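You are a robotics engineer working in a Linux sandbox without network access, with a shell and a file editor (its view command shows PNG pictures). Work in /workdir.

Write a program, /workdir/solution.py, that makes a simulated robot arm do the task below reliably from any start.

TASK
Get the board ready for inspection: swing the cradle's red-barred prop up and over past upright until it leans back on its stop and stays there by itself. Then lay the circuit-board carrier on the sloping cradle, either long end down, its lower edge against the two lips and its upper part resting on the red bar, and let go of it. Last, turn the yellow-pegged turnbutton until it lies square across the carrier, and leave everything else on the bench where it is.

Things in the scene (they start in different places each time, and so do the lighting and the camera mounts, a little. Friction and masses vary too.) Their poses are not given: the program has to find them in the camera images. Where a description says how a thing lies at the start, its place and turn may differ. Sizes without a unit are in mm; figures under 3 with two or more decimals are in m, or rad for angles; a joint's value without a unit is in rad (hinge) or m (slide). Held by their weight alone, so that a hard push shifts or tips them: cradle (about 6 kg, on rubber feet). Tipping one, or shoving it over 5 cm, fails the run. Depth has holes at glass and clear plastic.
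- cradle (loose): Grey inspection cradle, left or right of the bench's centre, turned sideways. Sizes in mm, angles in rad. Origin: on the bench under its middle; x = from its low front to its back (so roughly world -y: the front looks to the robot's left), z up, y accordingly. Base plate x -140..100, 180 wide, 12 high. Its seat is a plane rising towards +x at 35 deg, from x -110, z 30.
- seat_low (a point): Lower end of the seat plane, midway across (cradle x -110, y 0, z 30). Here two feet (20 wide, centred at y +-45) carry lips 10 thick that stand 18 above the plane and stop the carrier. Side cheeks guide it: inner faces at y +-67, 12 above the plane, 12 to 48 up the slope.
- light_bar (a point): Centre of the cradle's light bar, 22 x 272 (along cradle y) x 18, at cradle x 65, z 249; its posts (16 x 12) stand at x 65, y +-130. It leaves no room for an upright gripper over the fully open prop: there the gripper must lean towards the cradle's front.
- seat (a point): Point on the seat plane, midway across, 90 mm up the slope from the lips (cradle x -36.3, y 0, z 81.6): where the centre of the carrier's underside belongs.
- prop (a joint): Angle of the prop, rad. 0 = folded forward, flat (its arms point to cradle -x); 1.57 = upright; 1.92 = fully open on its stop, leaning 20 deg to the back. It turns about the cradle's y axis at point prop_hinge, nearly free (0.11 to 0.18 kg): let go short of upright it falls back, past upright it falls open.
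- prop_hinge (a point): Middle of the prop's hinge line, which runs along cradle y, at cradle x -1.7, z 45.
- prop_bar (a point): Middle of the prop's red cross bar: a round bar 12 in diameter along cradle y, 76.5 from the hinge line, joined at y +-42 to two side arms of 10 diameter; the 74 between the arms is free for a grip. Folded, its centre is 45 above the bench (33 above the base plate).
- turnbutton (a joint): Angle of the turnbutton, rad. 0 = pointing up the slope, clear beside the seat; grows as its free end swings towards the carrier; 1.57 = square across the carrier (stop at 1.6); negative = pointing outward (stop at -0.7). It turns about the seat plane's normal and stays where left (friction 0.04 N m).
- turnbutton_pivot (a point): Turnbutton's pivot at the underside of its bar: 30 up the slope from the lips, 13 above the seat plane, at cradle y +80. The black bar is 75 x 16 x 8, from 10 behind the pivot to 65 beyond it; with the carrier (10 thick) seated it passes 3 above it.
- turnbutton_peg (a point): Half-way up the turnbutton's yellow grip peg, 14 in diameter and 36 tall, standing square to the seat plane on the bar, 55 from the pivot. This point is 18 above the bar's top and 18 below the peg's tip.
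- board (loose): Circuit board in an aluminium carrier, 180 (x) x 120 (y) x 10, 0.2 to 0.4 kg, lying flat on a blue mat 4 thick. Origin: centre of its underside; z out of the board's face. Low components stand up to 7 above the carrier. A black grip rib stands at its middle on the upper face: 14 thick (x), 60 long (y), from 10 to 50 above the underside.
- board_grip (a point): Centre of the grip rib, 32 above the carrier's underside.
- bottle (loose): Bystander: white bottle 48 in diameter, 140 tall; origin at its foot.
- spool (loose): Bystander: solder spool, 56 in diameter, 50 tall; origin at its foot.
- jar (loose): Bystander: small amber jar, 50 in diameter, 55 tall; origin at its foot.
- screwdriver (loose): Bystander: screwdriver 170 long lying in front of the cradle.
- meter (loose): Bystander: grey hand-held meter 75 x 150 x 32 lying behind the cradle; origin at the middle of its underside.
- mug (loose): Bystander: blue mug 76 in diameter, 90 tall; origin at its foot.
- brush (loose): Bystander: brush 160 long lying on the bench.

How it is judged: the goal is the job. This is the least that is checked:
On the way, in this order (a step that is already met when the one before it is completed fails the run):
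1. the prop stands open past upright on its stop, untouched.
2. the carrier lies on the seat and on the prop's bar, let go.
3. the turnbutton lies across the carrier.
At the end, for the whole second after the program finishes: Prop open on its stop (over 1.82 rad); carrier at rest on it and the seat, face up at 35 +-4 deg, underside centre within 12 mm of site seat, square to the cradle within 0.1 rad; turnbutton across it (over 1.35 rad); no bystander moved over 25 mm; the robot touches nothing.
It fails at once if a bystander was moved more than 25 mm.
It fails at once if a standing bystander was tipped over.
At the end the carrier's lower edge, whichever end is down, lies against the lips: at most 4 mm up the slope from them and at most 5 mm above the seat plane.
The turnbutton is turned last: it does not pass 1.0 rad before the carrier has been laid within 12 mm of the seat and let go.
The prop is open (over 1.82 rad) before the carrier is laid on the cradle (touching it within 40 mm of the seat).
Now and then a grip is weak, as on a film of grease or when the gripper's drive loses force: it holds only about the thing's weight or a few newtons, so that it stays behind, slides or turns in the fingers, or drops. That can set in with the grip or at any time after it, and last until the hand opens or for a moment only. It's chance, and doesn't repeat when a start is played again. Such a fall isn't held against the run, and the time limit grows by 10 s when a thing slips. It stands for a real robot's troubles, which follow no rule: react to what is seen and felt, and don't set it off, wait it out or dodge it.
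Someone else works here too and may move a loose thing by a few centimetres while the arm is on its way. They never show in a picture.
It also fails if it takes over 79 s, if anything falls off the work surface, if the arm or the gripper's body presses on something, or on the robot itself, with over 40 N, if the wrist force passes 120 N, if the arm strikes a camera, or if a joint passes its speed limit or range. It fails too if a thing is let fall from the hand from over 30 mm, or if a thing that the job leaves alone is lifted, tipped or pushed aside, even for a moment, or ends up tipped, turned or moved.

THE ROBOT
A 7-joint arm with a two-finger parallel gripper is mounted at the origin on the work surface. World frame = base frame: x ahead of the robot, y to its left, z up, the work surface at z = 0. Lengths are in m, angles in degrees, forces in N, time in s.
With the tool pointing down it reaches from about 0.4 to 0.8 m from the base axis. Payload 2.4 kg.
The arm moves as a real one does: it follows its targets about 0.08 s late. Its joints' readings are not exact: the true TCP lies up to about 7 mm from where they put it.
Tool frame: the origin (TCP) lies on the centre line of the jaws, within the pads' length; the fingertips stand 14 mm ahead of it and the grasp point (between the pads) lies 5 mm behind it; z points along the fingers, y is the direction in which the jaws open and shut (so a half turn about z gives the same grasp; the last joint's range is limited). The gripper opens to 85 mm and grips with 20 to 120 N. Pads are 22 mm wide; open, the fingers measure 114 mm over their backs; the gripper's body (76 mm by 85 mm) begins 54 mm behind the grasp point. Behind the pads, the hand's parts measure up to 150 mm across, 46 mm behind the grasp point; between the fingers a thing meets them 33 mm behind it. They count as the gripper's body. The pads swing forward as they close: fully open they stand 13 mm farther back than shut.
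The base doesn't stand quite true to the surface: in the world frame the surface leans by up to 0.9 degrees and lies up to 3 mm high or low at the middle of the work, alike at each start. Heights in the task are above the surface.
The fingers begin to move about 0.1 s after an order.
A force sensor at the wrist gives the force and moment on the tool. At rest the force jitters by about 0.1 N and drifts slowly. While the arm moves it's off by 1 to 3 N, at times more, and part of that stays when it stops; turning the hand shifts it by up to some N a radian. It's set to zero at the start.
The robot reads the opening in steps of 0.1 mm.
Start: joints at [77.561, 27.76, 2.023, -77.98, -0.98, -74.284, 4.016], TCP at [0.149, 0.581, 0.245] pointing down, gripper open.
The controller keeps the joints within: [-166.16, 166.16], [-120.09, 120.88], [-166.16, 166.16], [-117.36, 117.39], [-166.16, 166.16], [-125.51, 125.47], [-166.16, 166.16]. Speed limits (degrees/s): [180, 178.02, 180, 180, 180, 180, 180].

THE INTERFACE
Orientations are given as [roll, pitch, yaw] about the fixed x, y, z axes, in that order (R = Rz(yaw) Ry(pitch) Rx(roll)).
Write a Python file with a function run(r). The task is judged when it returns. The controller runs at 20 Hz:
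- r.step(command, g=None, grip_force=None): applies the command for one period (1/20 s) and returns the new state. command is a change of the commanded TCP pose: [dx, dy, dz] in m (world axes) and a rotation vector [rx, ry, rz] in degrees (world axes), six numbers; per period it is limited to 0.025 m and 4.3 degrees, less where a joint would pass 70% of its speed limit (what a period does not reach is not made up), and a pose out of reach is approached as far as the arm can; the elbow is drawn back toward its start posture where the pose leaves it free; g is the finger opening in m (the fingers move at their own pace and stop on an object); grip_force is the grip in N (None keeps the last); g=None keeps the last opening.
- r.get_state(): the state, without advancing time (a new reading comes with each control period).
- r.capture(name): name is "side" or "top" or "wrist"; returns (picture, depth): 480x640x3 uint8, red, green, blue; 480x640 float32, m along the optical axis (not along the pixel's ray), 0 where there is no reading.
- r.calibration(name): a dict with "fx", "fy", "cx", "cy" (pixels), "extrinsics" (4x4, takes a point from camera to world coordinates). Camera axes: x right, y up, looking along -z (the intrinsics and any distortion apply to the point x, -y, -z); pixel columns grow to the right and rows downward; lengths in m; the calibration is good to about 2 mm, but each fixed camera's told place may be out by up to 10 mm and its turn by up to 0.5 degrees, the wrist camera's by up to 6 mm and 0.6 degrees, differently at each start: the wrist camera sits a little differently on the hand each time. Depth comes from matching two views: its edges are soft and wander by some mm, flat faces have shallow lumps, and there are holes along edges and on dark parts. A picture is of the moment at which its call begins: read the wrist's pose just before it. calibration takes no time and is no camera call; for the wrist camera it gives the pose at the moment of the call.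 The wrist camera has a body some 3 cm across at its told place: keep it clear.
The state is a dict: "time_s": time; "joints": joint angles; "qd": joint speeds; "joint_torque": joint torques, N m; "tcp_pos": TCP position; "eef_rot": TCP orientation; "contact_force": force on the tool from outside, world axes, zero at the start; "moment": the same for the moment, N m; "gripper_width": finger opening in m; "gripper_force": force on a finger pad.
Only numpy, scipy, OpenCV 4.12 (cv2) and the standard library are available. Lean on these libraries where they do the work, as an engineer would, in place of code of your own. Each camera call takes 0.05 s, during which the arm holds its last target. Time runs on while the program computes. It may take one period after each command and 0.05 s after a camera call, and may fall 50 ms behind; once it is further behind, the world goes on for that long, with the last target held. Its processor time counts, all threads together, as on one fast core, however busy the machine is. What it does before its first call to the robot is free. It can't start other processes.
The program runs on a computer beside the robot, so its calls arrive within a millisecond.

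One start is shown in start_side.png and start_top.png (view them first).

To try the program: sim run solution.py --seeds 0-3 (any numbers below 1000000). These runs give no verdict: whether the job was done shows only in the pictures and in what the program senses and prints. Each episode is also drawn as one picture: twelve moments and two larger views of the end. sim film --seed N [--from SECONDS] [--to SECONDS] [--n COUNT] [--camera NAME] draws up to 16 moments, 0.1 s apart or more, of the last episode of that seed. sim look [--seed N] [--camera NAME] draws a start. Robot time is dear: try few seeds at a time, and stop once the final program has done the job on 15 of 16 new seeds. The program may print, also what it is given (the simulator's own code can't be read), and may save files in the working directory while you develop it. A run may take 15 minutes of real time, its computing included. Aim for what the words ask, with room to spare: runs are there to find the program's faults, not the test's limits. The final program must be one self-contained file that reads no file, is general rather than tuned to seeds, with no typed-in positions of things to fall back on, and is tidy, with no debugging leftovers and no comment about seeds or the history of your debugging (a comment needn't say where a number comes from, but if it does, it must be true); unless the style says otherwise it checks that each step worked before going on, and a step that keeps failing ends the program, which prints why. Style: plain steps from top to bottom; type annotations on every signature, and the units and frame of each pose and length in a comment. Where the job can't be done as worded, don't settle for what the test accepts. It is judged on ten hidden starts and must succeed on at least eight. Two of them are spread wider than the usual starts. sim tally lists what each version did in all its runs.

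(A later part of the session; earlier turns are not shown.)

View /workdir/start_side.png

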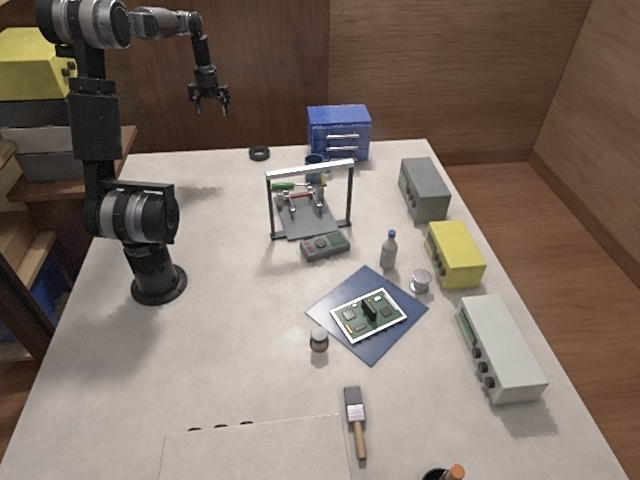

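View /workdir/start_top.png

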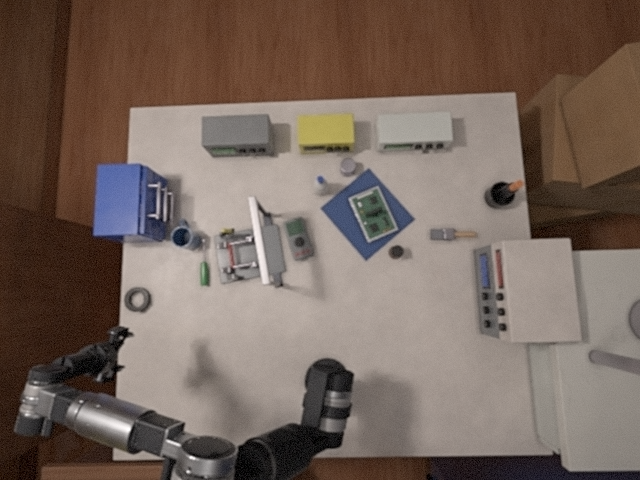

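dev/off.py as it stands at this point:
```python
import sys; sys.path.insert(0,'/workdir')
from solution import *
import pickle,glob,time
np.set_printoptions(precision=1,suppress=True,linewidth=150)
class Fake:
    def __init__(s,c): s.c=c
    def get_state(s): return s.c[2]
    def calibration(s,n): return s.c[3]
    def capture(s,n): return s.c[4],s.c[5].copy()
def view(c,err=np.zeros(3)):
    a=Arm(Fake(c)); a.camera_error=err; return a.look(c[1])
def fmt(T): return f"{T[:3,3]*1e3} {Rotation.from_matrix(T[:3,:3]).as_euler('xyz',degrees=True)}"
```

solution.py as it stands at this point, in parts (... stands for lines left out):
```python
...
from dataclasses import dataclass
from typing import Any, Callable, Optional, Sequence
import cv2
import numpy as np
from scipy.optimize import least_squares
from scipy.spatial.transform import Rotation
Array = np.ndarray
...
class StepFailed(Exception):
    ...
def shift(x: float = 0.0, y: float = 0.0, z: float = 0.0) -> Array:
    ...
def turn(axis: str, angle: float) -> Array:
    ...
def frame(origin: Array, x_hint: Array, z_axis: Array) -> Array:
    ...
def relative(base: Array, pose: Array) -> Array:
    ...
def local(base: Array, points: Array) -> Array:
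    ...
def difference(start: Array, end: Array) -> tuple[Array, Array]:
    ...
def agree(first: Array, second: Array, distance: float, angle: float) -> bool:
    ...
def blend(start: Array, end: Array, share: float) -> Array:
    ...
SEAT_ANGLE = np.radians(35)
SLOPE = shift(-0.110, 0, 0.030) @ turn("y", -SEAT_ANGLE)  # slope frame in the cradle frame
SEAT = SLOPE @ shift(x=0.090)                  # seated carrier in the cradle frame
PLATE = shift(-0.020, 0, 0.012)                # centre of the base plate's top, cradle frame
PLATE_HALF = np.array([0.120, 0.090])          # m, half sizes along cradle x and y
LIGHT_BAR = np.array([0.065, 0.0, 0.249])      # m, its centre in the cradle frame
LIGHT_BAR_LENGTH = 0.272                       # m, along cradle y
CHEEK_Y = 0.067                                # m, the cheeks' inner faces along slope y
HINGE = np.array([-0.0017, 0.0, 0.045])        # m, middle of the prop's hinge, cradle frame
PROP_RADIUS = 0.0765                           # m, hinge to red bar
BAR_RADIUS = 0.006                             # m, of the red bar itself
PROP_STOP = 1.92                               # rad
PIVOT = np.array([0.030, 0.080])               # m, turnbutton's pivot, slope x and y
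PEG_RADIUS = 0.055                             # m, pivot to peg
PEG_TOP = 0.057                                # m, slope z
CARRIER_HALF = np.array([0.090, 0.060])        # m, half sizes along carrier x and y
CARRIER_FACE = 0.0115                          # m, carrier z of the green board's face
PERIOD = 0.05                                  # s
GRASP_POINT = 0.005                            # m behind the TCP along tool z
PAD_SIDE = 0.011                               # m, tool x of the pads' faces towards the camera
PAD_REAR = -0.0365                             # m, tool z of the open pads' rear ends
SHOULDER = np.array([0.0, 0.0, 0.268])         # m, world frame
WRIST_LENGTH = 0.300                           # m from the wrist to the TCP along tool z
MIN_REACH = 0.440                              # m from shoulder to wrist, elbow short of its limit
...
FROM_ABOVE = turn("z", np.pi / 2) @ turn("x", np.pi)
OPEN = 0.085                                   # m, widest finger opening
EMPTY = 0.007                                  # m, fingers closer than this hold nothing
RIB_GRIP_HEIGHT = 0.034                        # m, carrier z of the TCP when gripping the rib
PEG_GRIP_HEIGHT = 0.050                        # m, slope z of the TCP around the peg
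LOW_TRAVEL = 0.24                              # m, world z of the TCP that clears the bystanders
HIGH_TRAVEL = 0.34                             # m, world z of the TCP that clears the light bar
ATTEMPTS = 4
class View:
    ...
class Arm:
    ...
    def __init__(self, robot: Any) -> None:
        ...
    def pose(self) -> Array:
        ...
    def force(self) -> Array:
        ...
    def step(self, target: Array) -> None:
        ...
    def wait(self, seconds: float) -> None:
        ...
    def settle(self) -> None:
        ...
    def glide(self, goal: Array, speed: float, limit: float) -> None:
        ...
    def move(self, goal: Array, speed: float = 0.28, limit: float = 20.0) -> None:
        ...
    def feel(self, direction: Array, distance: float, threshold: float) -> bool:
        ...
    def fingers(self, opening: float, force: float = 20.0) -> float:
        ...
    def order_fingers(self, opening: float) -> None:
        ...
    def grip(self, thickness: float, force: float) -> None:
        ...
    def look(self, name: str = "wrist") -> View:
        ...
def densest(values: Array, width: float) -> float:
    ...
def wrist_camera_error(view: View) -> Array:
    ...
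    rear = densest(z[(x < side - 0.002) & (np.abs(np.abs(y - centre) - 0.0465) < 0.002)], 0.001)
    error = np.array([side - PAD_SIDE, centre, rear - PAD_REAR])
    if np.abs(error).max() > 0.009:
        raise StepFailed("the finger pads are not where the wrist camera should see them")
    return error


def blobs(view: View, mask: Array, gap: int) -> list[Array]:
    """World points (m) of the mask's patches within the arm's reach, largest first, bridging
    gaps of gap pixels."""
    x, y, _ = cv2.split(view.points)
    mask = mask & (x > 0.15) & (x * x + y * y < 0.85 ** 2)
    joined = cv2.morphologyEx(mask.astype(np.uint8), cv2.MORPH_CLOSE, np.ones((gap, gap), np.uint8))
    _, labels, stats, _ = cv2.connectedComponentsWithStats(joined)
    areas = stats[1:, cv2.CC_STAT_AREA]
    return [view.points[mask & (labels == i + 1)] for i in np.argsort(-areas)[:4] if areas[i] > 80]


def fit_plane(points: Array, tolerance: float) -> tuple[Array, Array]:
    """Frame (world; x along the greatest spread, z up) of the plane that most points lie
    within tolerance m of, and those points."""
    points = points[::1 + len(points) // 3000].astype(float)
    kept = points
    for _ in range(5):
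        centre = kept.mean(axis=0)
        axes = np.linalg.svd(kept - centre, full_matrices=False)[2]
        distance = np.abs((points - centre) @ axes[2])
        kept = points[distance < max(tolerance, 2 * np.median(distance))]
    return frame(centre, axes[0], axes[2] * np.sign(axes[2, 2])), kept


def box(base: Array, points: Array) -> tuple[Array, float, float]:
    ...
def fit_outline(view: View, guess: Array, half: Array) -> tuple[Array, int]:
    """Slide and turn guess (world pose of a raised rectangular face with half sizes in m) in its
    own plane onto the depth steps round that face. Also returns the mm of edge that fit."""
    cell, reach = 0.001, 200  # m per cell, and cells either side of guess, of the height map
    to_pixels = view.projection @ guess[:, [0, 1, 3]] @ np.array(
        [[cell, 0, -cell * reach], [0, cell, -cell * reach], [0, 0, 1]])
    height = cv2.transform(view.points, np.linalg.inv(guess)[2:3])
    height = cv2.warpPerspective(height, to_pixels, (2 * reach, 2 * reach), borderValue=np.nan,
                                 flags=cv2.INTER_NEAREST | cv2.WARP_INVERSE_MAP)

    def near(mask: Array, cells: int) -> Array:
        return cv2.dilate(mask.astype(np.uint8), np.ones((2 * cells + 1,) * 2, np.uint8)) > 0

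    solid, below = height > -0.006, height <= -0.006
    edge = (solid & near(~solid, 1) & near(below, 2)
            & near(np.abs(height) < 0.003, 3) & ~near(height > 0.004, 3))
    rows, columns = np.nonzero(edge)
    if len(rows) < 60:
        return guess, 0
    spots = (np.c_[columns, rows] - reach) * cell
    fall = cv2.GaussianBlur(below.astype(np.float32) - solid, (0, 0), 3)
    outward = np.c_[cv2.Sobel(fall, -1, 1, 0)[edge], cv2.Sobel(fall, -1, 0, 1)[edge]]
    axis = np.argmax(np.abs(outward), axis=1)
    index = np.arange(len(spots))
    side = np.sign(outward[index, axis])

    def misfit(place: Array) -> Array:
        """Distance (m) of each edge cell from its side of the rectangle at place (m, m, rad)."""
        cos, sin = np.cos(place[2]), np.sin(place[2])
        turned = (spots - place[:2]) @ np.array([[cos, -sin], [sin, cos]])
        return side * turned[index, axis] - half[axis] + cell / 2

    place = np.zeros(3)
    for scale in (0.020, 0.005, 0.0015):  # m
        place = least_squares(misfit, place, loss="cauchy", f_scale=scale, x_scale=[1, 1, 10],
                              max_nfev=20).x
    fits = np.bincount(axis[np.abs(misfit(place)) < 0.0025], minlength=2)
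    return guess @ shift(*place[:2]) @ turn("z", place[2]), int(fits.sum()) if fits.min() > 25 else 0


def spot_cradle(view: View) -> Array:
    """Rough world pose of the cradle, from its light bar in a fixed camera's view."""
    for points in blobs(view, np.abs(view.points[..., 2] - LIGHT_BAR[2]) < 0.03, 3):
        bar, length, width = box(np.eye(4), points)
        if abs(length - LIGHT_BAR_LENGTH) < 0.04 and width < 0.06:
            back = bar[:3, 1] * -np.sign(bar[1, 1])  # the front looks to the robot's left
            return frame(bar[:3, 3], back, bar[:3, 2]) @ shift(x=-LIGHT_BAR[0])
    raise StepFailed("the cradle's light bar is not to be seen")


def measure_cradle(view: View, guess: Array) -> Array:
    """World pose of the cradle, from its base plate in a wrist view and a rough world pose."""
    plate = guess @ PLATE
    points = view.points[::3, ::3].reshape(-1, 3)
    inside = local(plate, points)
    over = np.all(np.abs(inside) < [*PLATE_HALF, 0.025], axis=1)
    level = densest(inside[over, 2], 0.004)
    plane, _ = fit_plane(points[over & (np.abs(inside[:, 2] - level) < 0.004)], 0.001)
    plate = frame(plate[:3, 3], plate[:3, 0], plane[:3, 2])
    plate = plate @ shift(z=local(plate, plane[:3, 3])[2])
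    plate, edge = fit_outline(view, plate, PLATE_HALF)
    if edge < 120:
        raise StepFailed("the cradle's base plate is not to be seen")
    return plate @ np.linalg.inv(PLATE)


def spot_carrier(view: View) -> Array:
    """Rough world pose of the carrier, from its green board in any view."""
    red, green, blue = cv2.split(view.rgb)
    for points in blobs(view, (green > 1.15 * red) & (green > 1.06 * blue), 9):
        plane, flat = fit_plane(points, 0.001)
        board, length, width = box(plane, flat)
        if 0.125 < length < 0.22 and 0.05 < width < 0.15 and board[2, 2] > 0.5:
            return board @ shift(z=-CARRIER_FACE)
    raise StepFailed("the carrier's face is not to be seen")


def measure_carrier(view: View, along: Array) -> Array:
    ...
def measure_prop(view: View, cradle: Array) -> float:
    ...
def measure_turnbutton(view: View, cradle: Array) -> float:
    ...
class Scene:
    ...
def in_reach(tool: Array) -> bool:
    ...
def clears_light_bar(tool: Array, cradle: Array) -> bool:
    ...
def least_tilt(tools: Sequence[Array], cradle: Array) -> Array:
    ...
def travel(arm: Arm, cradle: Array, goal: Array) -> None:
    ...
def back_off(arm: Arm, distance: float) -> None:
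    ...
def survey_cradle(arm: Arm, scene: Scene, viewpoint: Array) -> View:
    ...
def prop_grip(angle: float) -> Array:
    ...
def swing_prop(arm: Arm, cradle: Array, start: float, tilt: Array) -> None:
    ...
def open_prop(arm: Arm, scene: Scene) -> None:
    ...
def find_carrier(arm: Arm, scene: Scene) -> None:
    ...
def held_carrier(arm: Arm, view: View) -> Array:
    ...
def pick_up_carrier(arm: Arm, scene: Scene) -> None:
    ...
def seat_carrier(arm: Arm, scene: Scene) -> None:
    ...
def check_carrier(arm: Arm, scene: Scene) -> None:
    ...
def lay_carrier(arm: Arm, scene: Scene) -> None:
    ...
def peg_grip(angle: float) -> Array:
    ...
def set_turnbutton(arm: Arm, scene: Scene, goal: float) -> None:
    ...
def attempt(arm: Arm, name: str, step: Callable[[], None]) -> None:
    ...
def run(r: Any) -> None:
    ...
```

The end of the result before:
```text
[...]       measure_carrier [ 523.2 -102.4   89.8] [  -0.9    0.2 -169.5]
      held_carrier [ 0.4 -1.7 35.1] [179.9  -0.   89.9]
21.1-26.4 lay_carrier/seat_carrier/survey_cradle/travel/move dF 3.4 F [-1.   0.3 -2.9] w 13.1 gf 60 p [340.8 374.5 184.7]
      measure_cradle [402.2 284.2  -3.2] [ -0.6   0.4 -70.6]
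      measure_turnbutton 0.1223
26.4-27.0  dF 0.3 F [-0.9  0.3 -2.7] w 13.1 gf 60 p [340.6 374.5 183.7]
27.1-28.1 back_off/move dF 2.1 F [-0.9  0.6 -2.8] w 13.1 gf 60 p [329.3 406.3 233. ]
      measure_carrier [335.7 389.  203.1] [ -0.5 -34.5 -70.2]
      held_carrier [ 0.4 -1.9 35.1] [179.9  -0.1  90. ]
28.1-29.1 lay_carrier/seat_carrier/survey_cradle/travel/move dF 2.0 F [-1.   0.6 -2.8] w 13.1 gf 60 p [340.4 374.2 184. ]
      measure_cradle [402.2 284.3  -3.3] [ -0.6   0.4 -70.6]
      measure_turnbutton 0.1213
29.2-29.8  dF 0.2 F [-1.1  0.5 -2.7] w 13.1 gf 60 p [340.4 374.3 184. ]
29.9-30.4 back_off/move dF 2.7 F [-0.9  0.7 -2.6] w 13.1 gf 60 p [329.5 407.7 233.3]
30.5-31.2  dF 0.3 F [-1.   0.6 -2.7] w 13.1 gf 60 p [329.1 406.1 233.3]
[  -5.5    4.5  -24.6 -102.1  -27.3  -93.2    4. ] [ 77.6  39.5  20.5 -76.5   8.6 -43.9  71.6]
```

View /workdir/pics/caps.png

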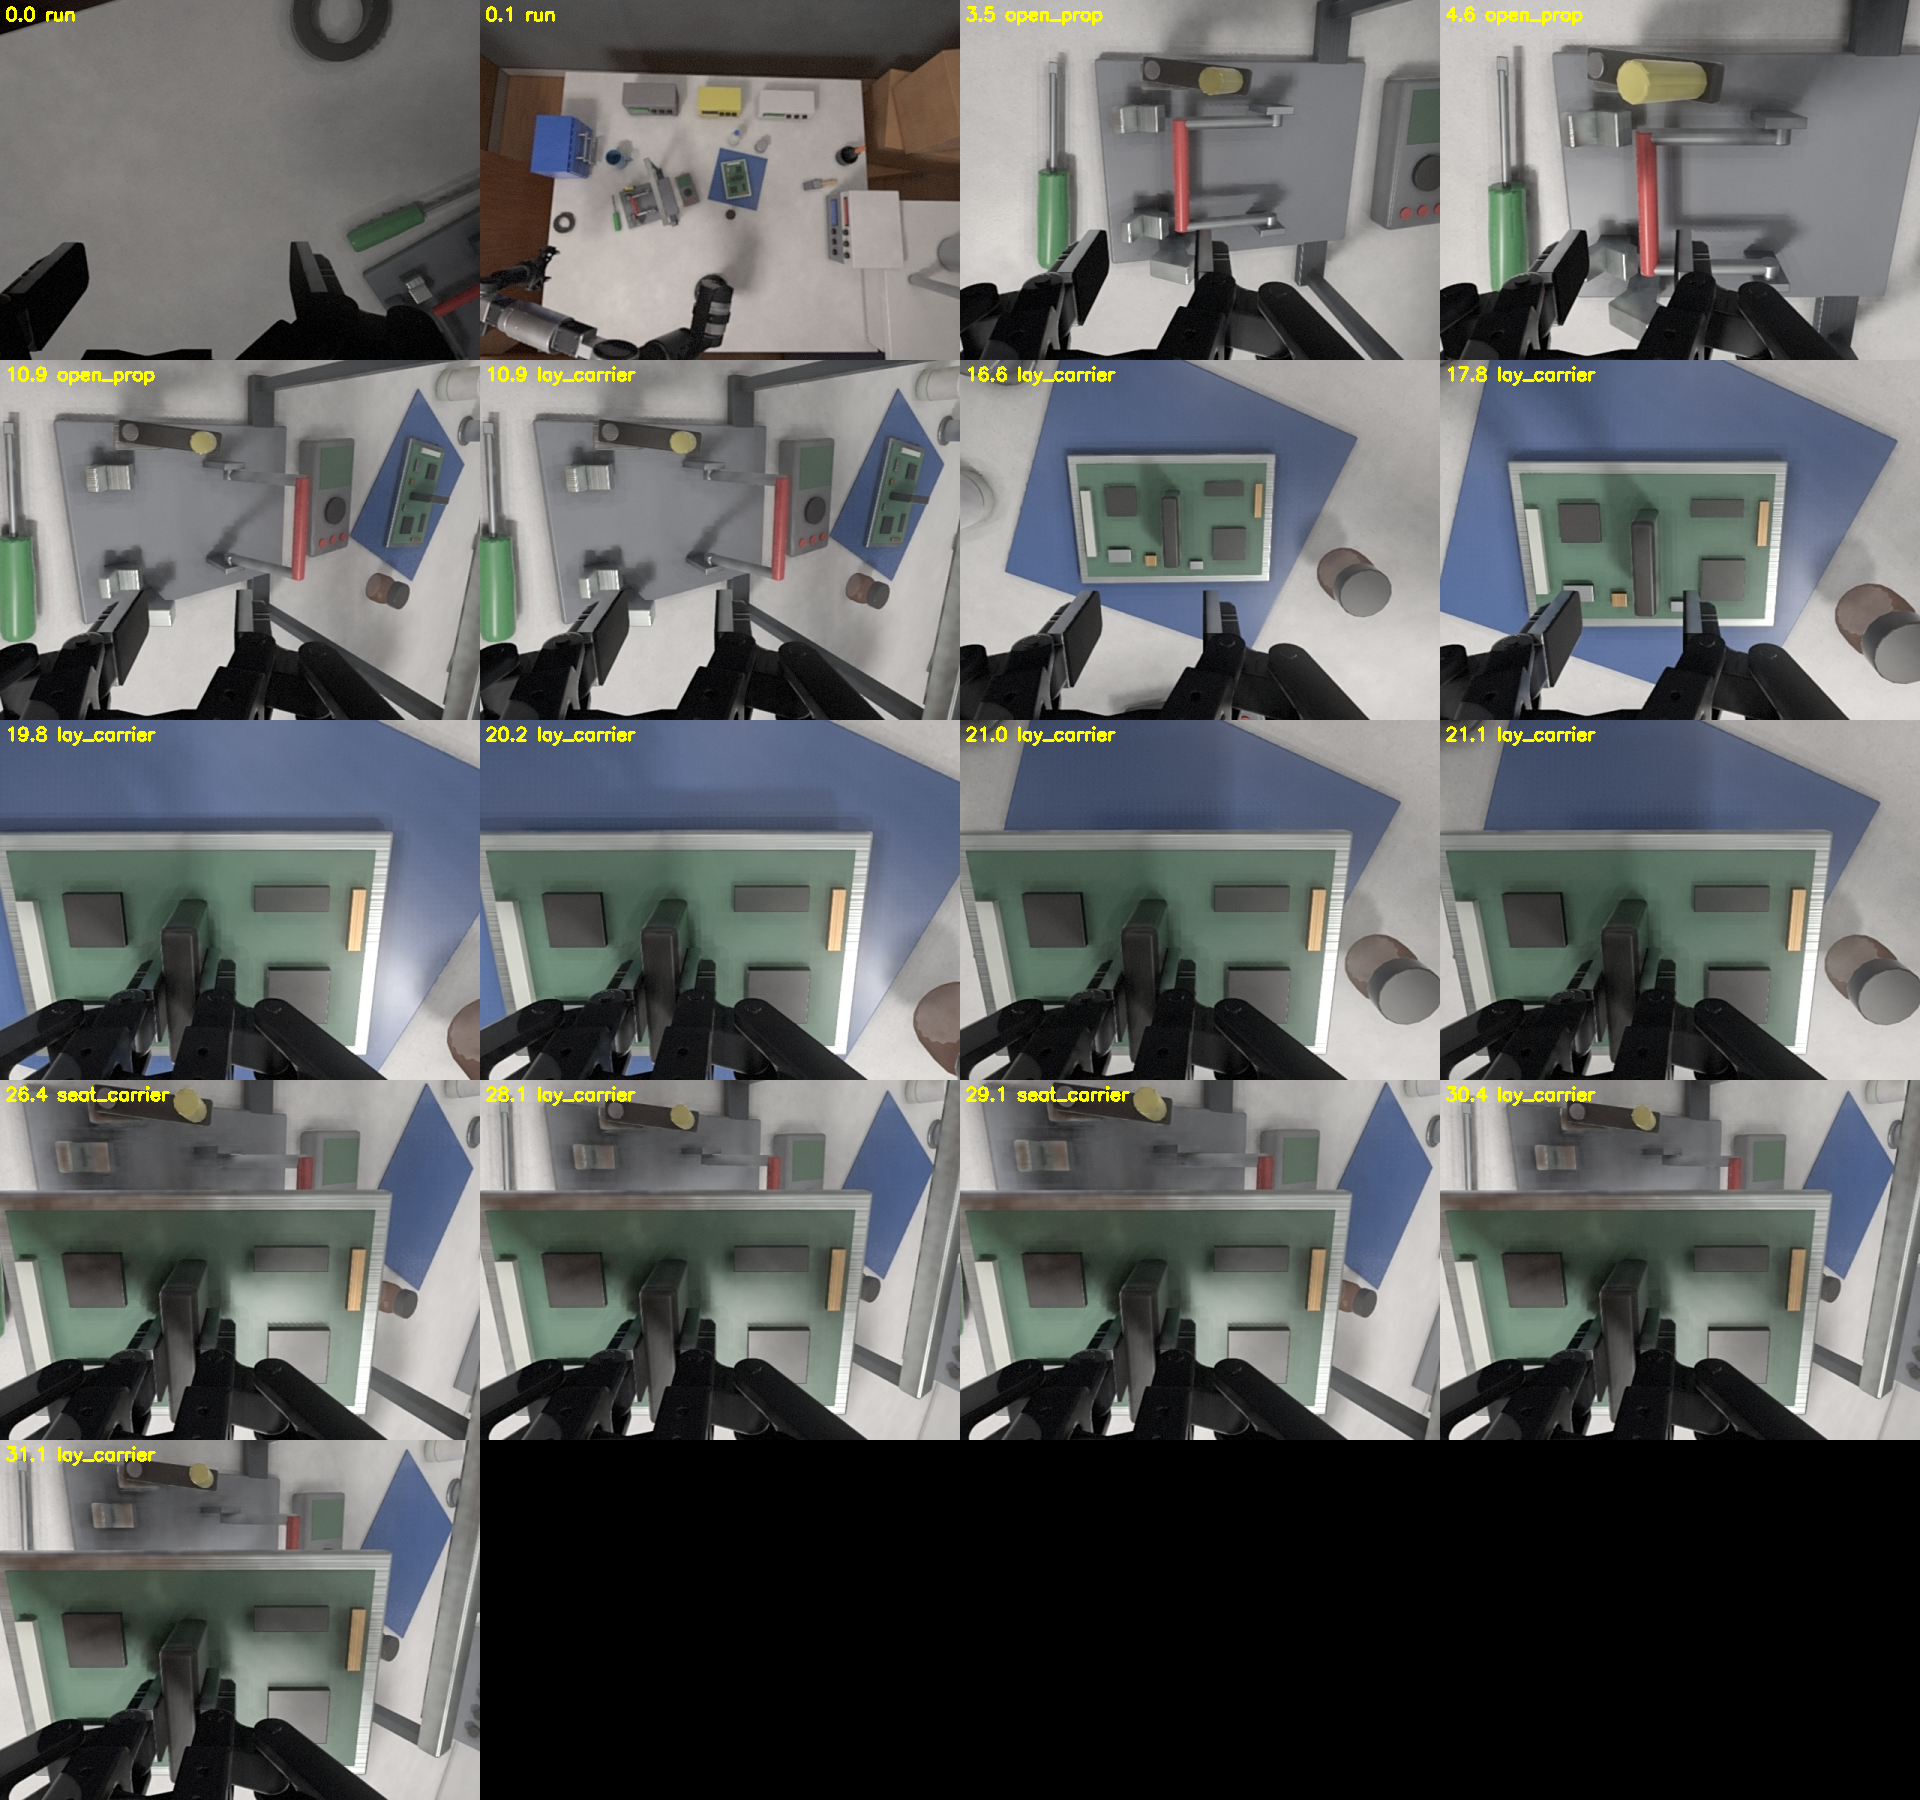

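```bash
cd /workdir; python3 - <<'E'
s=open('solution.py').read()
a=s.index("def blobs("); b=s.index("def fit_plane(")
s=s[:a]+'''def patches(view: View, mask: Array) -> list[Array]:
    """Masks of the largest connected patches of a pixel mask that lie within the arm's reach."""
    x, y, _ = cv2.split(view.points)
    mask = (mask & (x > 0.15) & (x * x + y * y < 0.85 ** 2)).astype(np.uint8)
    mask = cv2.morphologyEx(mask, cv2.MORPH_OPEN, np.ones((2, 2), np.uint8)) & mask
    _, labels, stats, _ = cv2.connectedComponentsWithStats(mask)
    areas = stats[1:, cv2.CC_STAT_AREA]
    return [labels == i + 1 for i in np.argsort(-areas)[:5] if areas[i] > 60]


def heights(view: View, base: Array) -> Array:
    """Each pixel's z in m in the frame of base (a world pose)."""
    return cv2.transform(view.points, np.linalg.inv(base)[2:3])


'''+s[b:]
s=s.replace('''    height = cv2.transform(view.points, np.linalg.inv(guess)[2:3])
    height = cv2.warpPerspective(height, to_pixels, (2 * reach, 2 * reach), borderValue=np.nan,
''','''    height = cv2.warpPerspective(heights(view, guess), to_pixels, (2 * reach,) * 2, borderValue=np.nan,
''')
s=s.replace('''    for points in blobs(view, np.abs(view.points[..., 2] - LIGHT_BAR[2]) < 0.03, 3):
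        bar, length, width = box(np.eye(4), points)
''','''    for patch in patches(view, np.abs(view.points[..., 2] - LIGHT_BAR[2]) < 0.03):
        bar, length, width = box(np.eye(4), view.points[patch])
''')
s=s.replace('''    for points in blobs(view, (green > 1.15 * red) & (green > 1.06 * blue), 9):
        plane, flat = fit_plane(points, 0.001)
        board, length, width = box(plane, flat)
        if 0.125 < length < 0.22 and 0.05 < width < 0.15 and board[2, 2] > 0.5:
            return board @ shift(z=-CARRIER_FACE)
''','''    greenish = (green > 1.15 * red) & (green > 1.06 * blue)
    for patch in patches(view, greenish):
        # The rib and glare cut the green into pieces; the flat face round them joins them up.
        plane = fit_plane(view.points[patch])
        for face in patches(view, np.abs(heights(view, plane)) < 0.005):
            if (face & patch).sum() > patch.sum() / 3:
                points = view.points[face & greenish]
                board, length, width = box(fit_plane(points), points)
                if 0.125 < length < 0.20 and 0.05 < width < 0.14 and board[2, 2] > 0.5:
                    return board @ shift(z=-CARRIER_FACE)
''')
s=s.replace('''def fit_plane(points: Array, tolerance: float) -> tuple[Array, Array]:
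    """Frame (world; x along the greatest spread, z up) of the plane that most points lie
    within tolerance m of, and those points."""''','''def fit_plane(points: Array) -> Array:
    """World pose (z up) of the plane that most of the world points (m) lie in."""''')
s=s.replace("max(tolerance, 2 * np.median(distance))","max(0.001, 2 * np.median(distance))").replace("axes[2] * np.sign(axes[2, 2])), kept","np.copysign(1, axes[2, 2]) * axes[2])")
s=s.replace("plane, _ = fit_plane(points[over & (np.abs(inside[:, 2] - level) < 0.004)], 0.001)","plane = fit_plane(points[over & (np.abs(inside[:, 2] - level) < 0.004)])")
open('solution.py','w').write(s)
E
cd dev; cat > t2.py <<'E'
from off import *
for f in sys.argv[1:]:
    L=pickle.load(open(f,'rb')); C=L['c']
    err=wrist_camera_error(view(C[0]))
    for c in C[1:]:
        v=view(c,err); t=time.process_time()
        try:
            T=spot_carrier(v); o=fmt(T)
            if c[1]=='wrist': T=measure_carrier(v,v.tool[:3,1]); o+=' | '+fmt(T)+' | '+fmt(relative(v.tool,T))
            else: o+=' cradle '+fmt(spot_cradle(v))
        except StepFailed as e: o=e
        print(round(c[2]['time_s'],1),c[1],o,round(time.process_time()-t,3))
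E
OMP_NUM_THREADS=1 python3 t2.py ../data/run_* ../data/ex_* ; python3 - <<'E'
import pickle,glob,numpy as np
np.set_printoptions(precision=1,suppress=True,linewidth=170)
L=pickle.load(open(sorted(glob.glob('../data/run_*'))[-1],'rb'))
for n,s in L['s']:
    if 5.7<s['time_s']<9.3: print(round(s['time_s'],2),s['contact_force'],s['tcp_pos']*1e3,round(s['gripper_width']*1e3,1),round(s['gripper_force']))
E
```

```text
0.1 top [514.2 -94.4  -8.7] [   0.1   -1.2 -170.3] cradle [398.6 289.9   0. ] [  0.    0.  -70.9] 0.013
3.5 wrist the carrier's face is not to be seen 0.01
4.6 wrist the carrier's face is not to be seen 0.01
10.9 wrist [ 516.5 -100.2   -2.4] [ 0.3  0.9 10.2] | [515.5 -96.4  -2.3] [0.3 0.9 8.8] | [-24.4 312.  463.4] [-145.6   -6.6    8.6] 0.04
10.9 wrist [ 516.5 -101.9   -2.7] [0.8 0.8 9.8] | [515.5 -98.3  -2.6] [0.8 0.9 8.5] | [-24.9 313.1 464.6] [-145.2   -6.7    8.9] 0.038
16.6 wrist [521.5 -98.4  -1.1] [ 0.9 -0.1 10. ] | [ 520.6 -100.    -1.1] [  -0.9    0.1 -169.6] | [  1.3  -3.9 183.4] [179.8  -0.9  89.6] 0.03
17.8 wrist [521.4 -99.5  -1. ] [ 0.9 -0.1 10.3] | [ 520.9 -100.6   -1. ] [  -0.9    0.1 -169.7] | [  0.8   0.2 105. ] [179.9  -0.   90.1] 0.033
19.8 wrist [ 535.6 -111.6   -1.2] [  -0.9    0.1 -170.9] | [ 522.3 -100.8   -1. ] [  -0.9    0.1 -169.5] | [ 0.6 -1.  35.1] [179.9   0.   89.8] 0.035
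20.2 wrist [ 526.6 -113.5   14.6] [  -0.8    0.3 -170.5] | [ 523.  -100.9   14.8] [  -0.8    0.3 -169.6] | [ 0.4 -1.4 35.1] [179.9  -0.1  89.9] 0.037
21.0 wrist [ 524.4 -108.4   89.9] [ 0.9 -0.2  9.3] | [ 523.5 -101.9   90. ] [  -0.9    0.2 -169.5] | [ 0.3 -1.9 35.1] [179.9  -0.   89.9] 0.038
21.1 wrist [ 524.5 -109.2   89.7] [ 0.9 -0.2  8.8] | [ 523.3 -102.3   89.8] [  -0.9    0.2 -169.4] | [ 0.3 -1.8 35.1] [179.9  -0.   89.8] 0.039
26.4 wrist [359.9 361.1 155.1] [ -0.3 -34.4 -70.3] | [347.1 357.3 154.7] [ -0.3 -34.4 -70.2] | [ 0.3 -1.9 35.1] [179.9  -0.1  89.9] 0.036
28.1 wrist [348.5 392.7 203.6] [ -0.6 -34.6 -70. ] | [335.7 389.  203.1] [ -0.6 -34.6 -70. ] | [ 0.3 -1.9 35.1] [179.9  -0.1  89.8] 0.034
29.1 wrist [359.5 360.5 154.6] [ -0.7 -34.6 -69.9] | [346.6 356.9 154. ] [ -0.6 -34.6 -70.1] | [ 0.2 -1.9 35.1] [179.9  -0.1  89.9] 0.035
30.4 wrist [348.7 394.1 203.9] [ -0.6 -34.5 -70. ] | [335.8 390.5 203.3] [ -0.5 -34.5 -70.1] | [ 0.3 -2.  35.1] [179.9  -0.1  89.9] 0.034
31.1 wrist [348.3 392.2 203.6] [ -0.8 -34.7 -69.8] | [335.3 388.6 203.1] [ -0.7 -34.7 -70. ] | [ 0.4 -2.  35.1] [179.9  -0.1  89.9] 0.034
0.1 side [ 519.5 -112.8   -3. ] [  -0.7   -0.5 -168.2] cradle [408.3 288.8   0. ] [  0.    0.  -71.4] 0.012
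0.1 top [514.  -94.8  -9. ] [   0.1   -0.5 -170.1] cradle [396.5 288.8   0. ] [  0.    0.  -70.5] 0.011
2.6 wrist the carrier's face is not to be seen 0.009
3.6 wrist the carrier's face is not to be seen 0.009
4.7 wrist the carrier's face is not to be seen 0.009
5.7 wrist [ 516.5 -100.7   -2.6] [0.2 0.7 8.9] | [516.1 -97.5  -2.6] [0.2 0.7 9.8] | [-13.8 318.7 458.2] [-145.1   -5.7    7.1] 0.041
5.7 top [513.4 -94.4  -9.4] [0.7 1.3 9.1] cradle [398.8 287.9   0. ] [  0.    0.  -71.4] 0.011
5.8 side [ 519.3 -110.9   -4. ] [   0.4   -0.7 -169.9] cradle [416.1 275.3   0. ] [  0.    0.  -73.6] 0.013
10.3 wrist [521.5 -98.6  -1.2] [  -0.8    0.1 -169.7] | [520.3 -99.7  -1.2] [  -0.8    0.1 -169.7] | [  5.8  -5.6 201.9] [179.2   0.1  84.6] 0.031
11.3 wrist [521.7 -99.3  -1.1] [ 0.8 -0.1 10.2] | [ 520.9 -100.4   -1.2] [  -0.8    0.1 -169.8] | [  7.4  -7.6 110.9] [179.2  -0.1  84.7] 0.036
0.1 side [469.  235.4   1.8] [ -4.   -0.6 150.6] cradle [ 441.9 -219.8    0. ] [   0.     0.  -108.9] 0.012
0.1 top [477.9 237.9  12.8] [ -1.3  -0.3 149.3] cradle [ 443.4 -226.2    0. ] [   0.     0.  -112.3] 0.012
4.0 wrist the carrier's face is not to be seen 0.02
5.0 wrist the carrier's face is not to be seen 0.009
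6.0 wrist the carrier's face is not to be seen 0.009
7.0 wrist the carrier's face is not to be seen 0.009
7.1 top [487.8 249.9  13.8] [  3.8  -2.9 153. ] cradle [ 443.8 -226.8    0. ] [   0.     0.  -111.7] 0.012
7.2 side the carrier's face is not to be seen 0.011
11.2 wrist [467.1 246.3   0.9] [  0.2   1.  -29. ] | [468.4 246.4   0.9] [  0.2   1.  -29. ] | [  0.5 -13.5 199.3] [-179.9   -1.    83.1] 0.03
12.2 wrist [469.  245.2   0.9] [  0.2   1.  -29. ] | [468.9 246.3   0.9] [  0.1   1.  -29.4] | [  1.3 -13.4 108.8] [-179.8   -1.    83.6] 0.034
0.1 side the carrier's face is not to be seen 0.007
0.1 top [563.2 174.2   9.4] [ -0.7  -0.4 146. ] cradle [ 398.1 -163.3    0. ] [   0.     0.  -107.1] 0.011
3.8 wrist the carrier's face is not to be seen 0.013
4.8 wrist the carrier's face is not to be seen 0.007
5.8 wrist the carrier's face is not to be seen 0.008
6.8 wrist the carrier's face is not to be seen 0.009
6.8 top the carrier's face is not to be seen 0.007
6.9 side the carrier's face is not to be seen 0.007
10.8 wrist [554.7 181.7   1.9] [  0.3   0.3 -36.3] | [556.3 181.5   1.9] [  0.3   0.3 -36.7] | [ 11.9 -13.2 198.4] [-179.7   -0.3   88.2] 0.032
11.8 wrist [554.9 181.7   1.5] [  0.2   0.3 -36.5] | [555.3 182.2   1.5] [  0.2   0.3 -36.5] | [ 11.7 -13.9 108.4] [-179.8   -0.3   88.1] 0.035
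5.75 [-0.9  0.1  0.1] [378.4 359.8  39. ] 40.0 0
5.8 [-0.9 -0.1  0.2] [378.4 359.9  38.9] 40.0 0
5.85 [-1.  -0.1  0.1] [378.4 360.   38.9] 40.0 0
5.9 [-1.  -0.1 -0. ] [378.3 360.1  38.9] 34.1 0
5.95 [-1.2 -0.  -0.2] [378.3 360.1  38.8] 26.7 0
6.0 [-1.3 -0.3  0.1] [378.2 359.9  38.7] 19.2 0
6.05 [  4.8 -16.7   1.9] [378.6 358.8  38.7] 11.9 8
6.1 [-2.4 -0.2  1.7] [378.8 358.4  38.7] 10.9 25
6.15 [-0.6 -3.3 -1. ] [378.7 358.5  38.8] 10.9 25
6.2 [ 0.1 -3.5 -0.8] [378.7 358.5  38.8] 10.9 25
6.25 [ 0.5 -4.4 -1.1] [378.7 358.5  38.8] 10.9 25
6.3 [ 0.  -4.9 -1.3] [378.7 358.5  38.9] 10.9 25
6.35 [-0.8 -4.  -1.6] [378.7 358.5  39. ] 10.9 25
6.4 [ 2.6 -4.5 -1.7] [378.7 358.5  39.2] 10.9 25
6.45 [ 3.4 -5.1 -2.9] [378.7 358.5  39.8] 10.9 25
6.5 [ 3.1 -5.2 -3.9] [378.7 358.4  40.8] 10.9 25
6.55 [ 2.8 -4.4 -5. ] [378.7 358.4  42. ] 10.9 25
6.6 [ 2.5 -4.6 -5.3] [378.7 358.2  43.4] 10.9 25
6.65 [ 2.3 -5.  -5.3] [378.7 358.1  45.2] 10.9 25
6.7 [ 1.6 -5.7 -5.6] [378.8 357.9  47.1] 10.9 25
6.75 [ 2.2 -5.3 -5. ] [378.9 357.6  49.3] 10.9 25
6.8 [ 1.5 -4.4 -6.5] [379.  357.3  51.7] 10.9 24
6.85 [ 1.5 -4.  -5.9] [379.1 356.8  54.1] 10.9 24
6.9 [ 1.7 -4.4 -6.2] [379.3 356.3  56.6] 10.9 24
6.95 [ 0.6 -3.4 -6.1] [379.5 355.8  59.2] 10.9 24
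7.0 [ 0.5 -3.5 -5.9] [379.7 355.   62.1] 10.9 24
7.05 [ 0.2 -3.  -5.7] [380.  354.2  65.1] 10.9 24
7.1 [-0.7 -2.  -5.6] [380.3 353.3  68. ] 10.9 24
7.15 [-0.6 -1.1 -6. ] [380.7 352.3  71. ] 10.9 24
7.2 [-1.7 -0.5 -5.5] [381.1 351.2  74.1] 10.9 24
7.25 [-1.8 -0.5 -4.6] [381.5 349.9  77.3] 10.9 24
7.3 [-2.5  0.1 -4.5] [382.  348.4  80.4] 10.9 24
7.35 [-4.   1.6 -2.9] [382.6 346.9  83.5] 10.9 24
7.4 [-4.7  3.1 -1.5] [383.2 345.2  86.6] 10.9 25
7.45 [-5.4  5.2 -0.1] [383.8 343.5  89.6] 10.9 24
7.5 [-6.6  6.   1.4] [384.5 341.5  92.6] 10.9 25
7.55 [-8.   7.2  2.2] [385.2 339.5  95.5] 10.9 24
7.6 [-9.   9.3  4.4] [386.  337.3  98.4] 10.9 25
7.65 [-10.2  10.1   7.1] [386.9 334.9 101.3] 10.9 25
7.7 [-10.9  11.1   9.4] [387.8 332.3 104. ] 10.9 25
7.75 [-8.4  8.1  7. ] [389.  328.9 106.7] 10.9 25
7.8 [-6.2  6.4  3.6] [390.5 325.  109.1] 10.9 25
7.85 [-5.   5.8  0.6] [391.9 320.8 111.1] 10.9 25
7.9 [-4.2  4.4  0.1] [393.3 316.7 112.8] 10.9 25
7.95 [-3.9  5.5  3.3] [394.7 312.8 114.1] 10.9 26
8.0 [-3.9  5.  -0.6] [396.  309.  115.1] 10.9 26
8.05 [-4.7  5.3 -0.2] [397.3 305.4 116.1] 10.9 26
8.1 [-6.6  4.1  0.7] [398.4 302.5 116.6] 10.9 26
8.15 [-5.1  4.8  4.5] [399.4 299.7 117. ] 10.9 26
8.2 [-4.1  4.6  2.2] [400.4 296.7 117.3] 10.9 26
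8.25 [-5.   4.7  4. ] [401.5 293.6 117.6] 10.9 27
8.3 [-4.3  4.   0.6] [402.6 290.6 117.7] 10.9 26
8.35 [-4.9  4.8  2.6] [403.8 287.2 117.9] 10.9 27
8.4 [-3.3  3.7 -0.1] [405.1 283.5 118.1] 10.9 26
8.45 [-3.4  4.1  2. ] [406.3 280.3 117.8] 10.9 27
8.5 [-3.3  3.7  3.4] [407.3 277.3 117.4] 10.9 27
8.55 [-4.2  4.2  1.2] [408.3 274.6 117.2] 10.9 26
8.6 [-3.6  4.1 -0.6] [409.2 272.3 116.9] 10.9 26
8.65 [-3.5  3.2  3.8] [409.8 270.4 116.4] 10.9 26
8.7 [-3.5  3.8 -0.9] [410.4 268.8 116.1] 10.9 26
8.75 [-3.5  4.1  1.1] [410.9 267.4 115.7] 10.9 26
8.8 [-3.5  3.7  0.3] [411.3 266.2 115.5] 10.9 26
8.85 [-3.8  4.5  1.6] [411.6 265.4 115.2] 10.9 26
8.9 [-4.1  4.  -0.3] [411.9 264.6 115.1] 10.9 26
8.95 [-3.7  3.1  0.3] [412.1 264.  114.9] 10.9 26
9.0 [-4.2  4.3 -2.7] [412.3 263.6 114.9] 10.9 26
9.05 [-4.2  4.4 -2.8] [412.3 263.4 114.8] 10.9 26
9.1 [-5.   3.4 -1.5] [412.3 263.5 114.8] 10.9 26
9.15 [-5.   3.2 -1. ] [412.3 263.6 114.8] 10.9 26
9.2 [-0.9  0.5  0.7] [412.9 263.  115.4] 16.7 0
9.25 [-0.9  0.6  0.5] [413.3 262.6 115.7] 24.2 0
```

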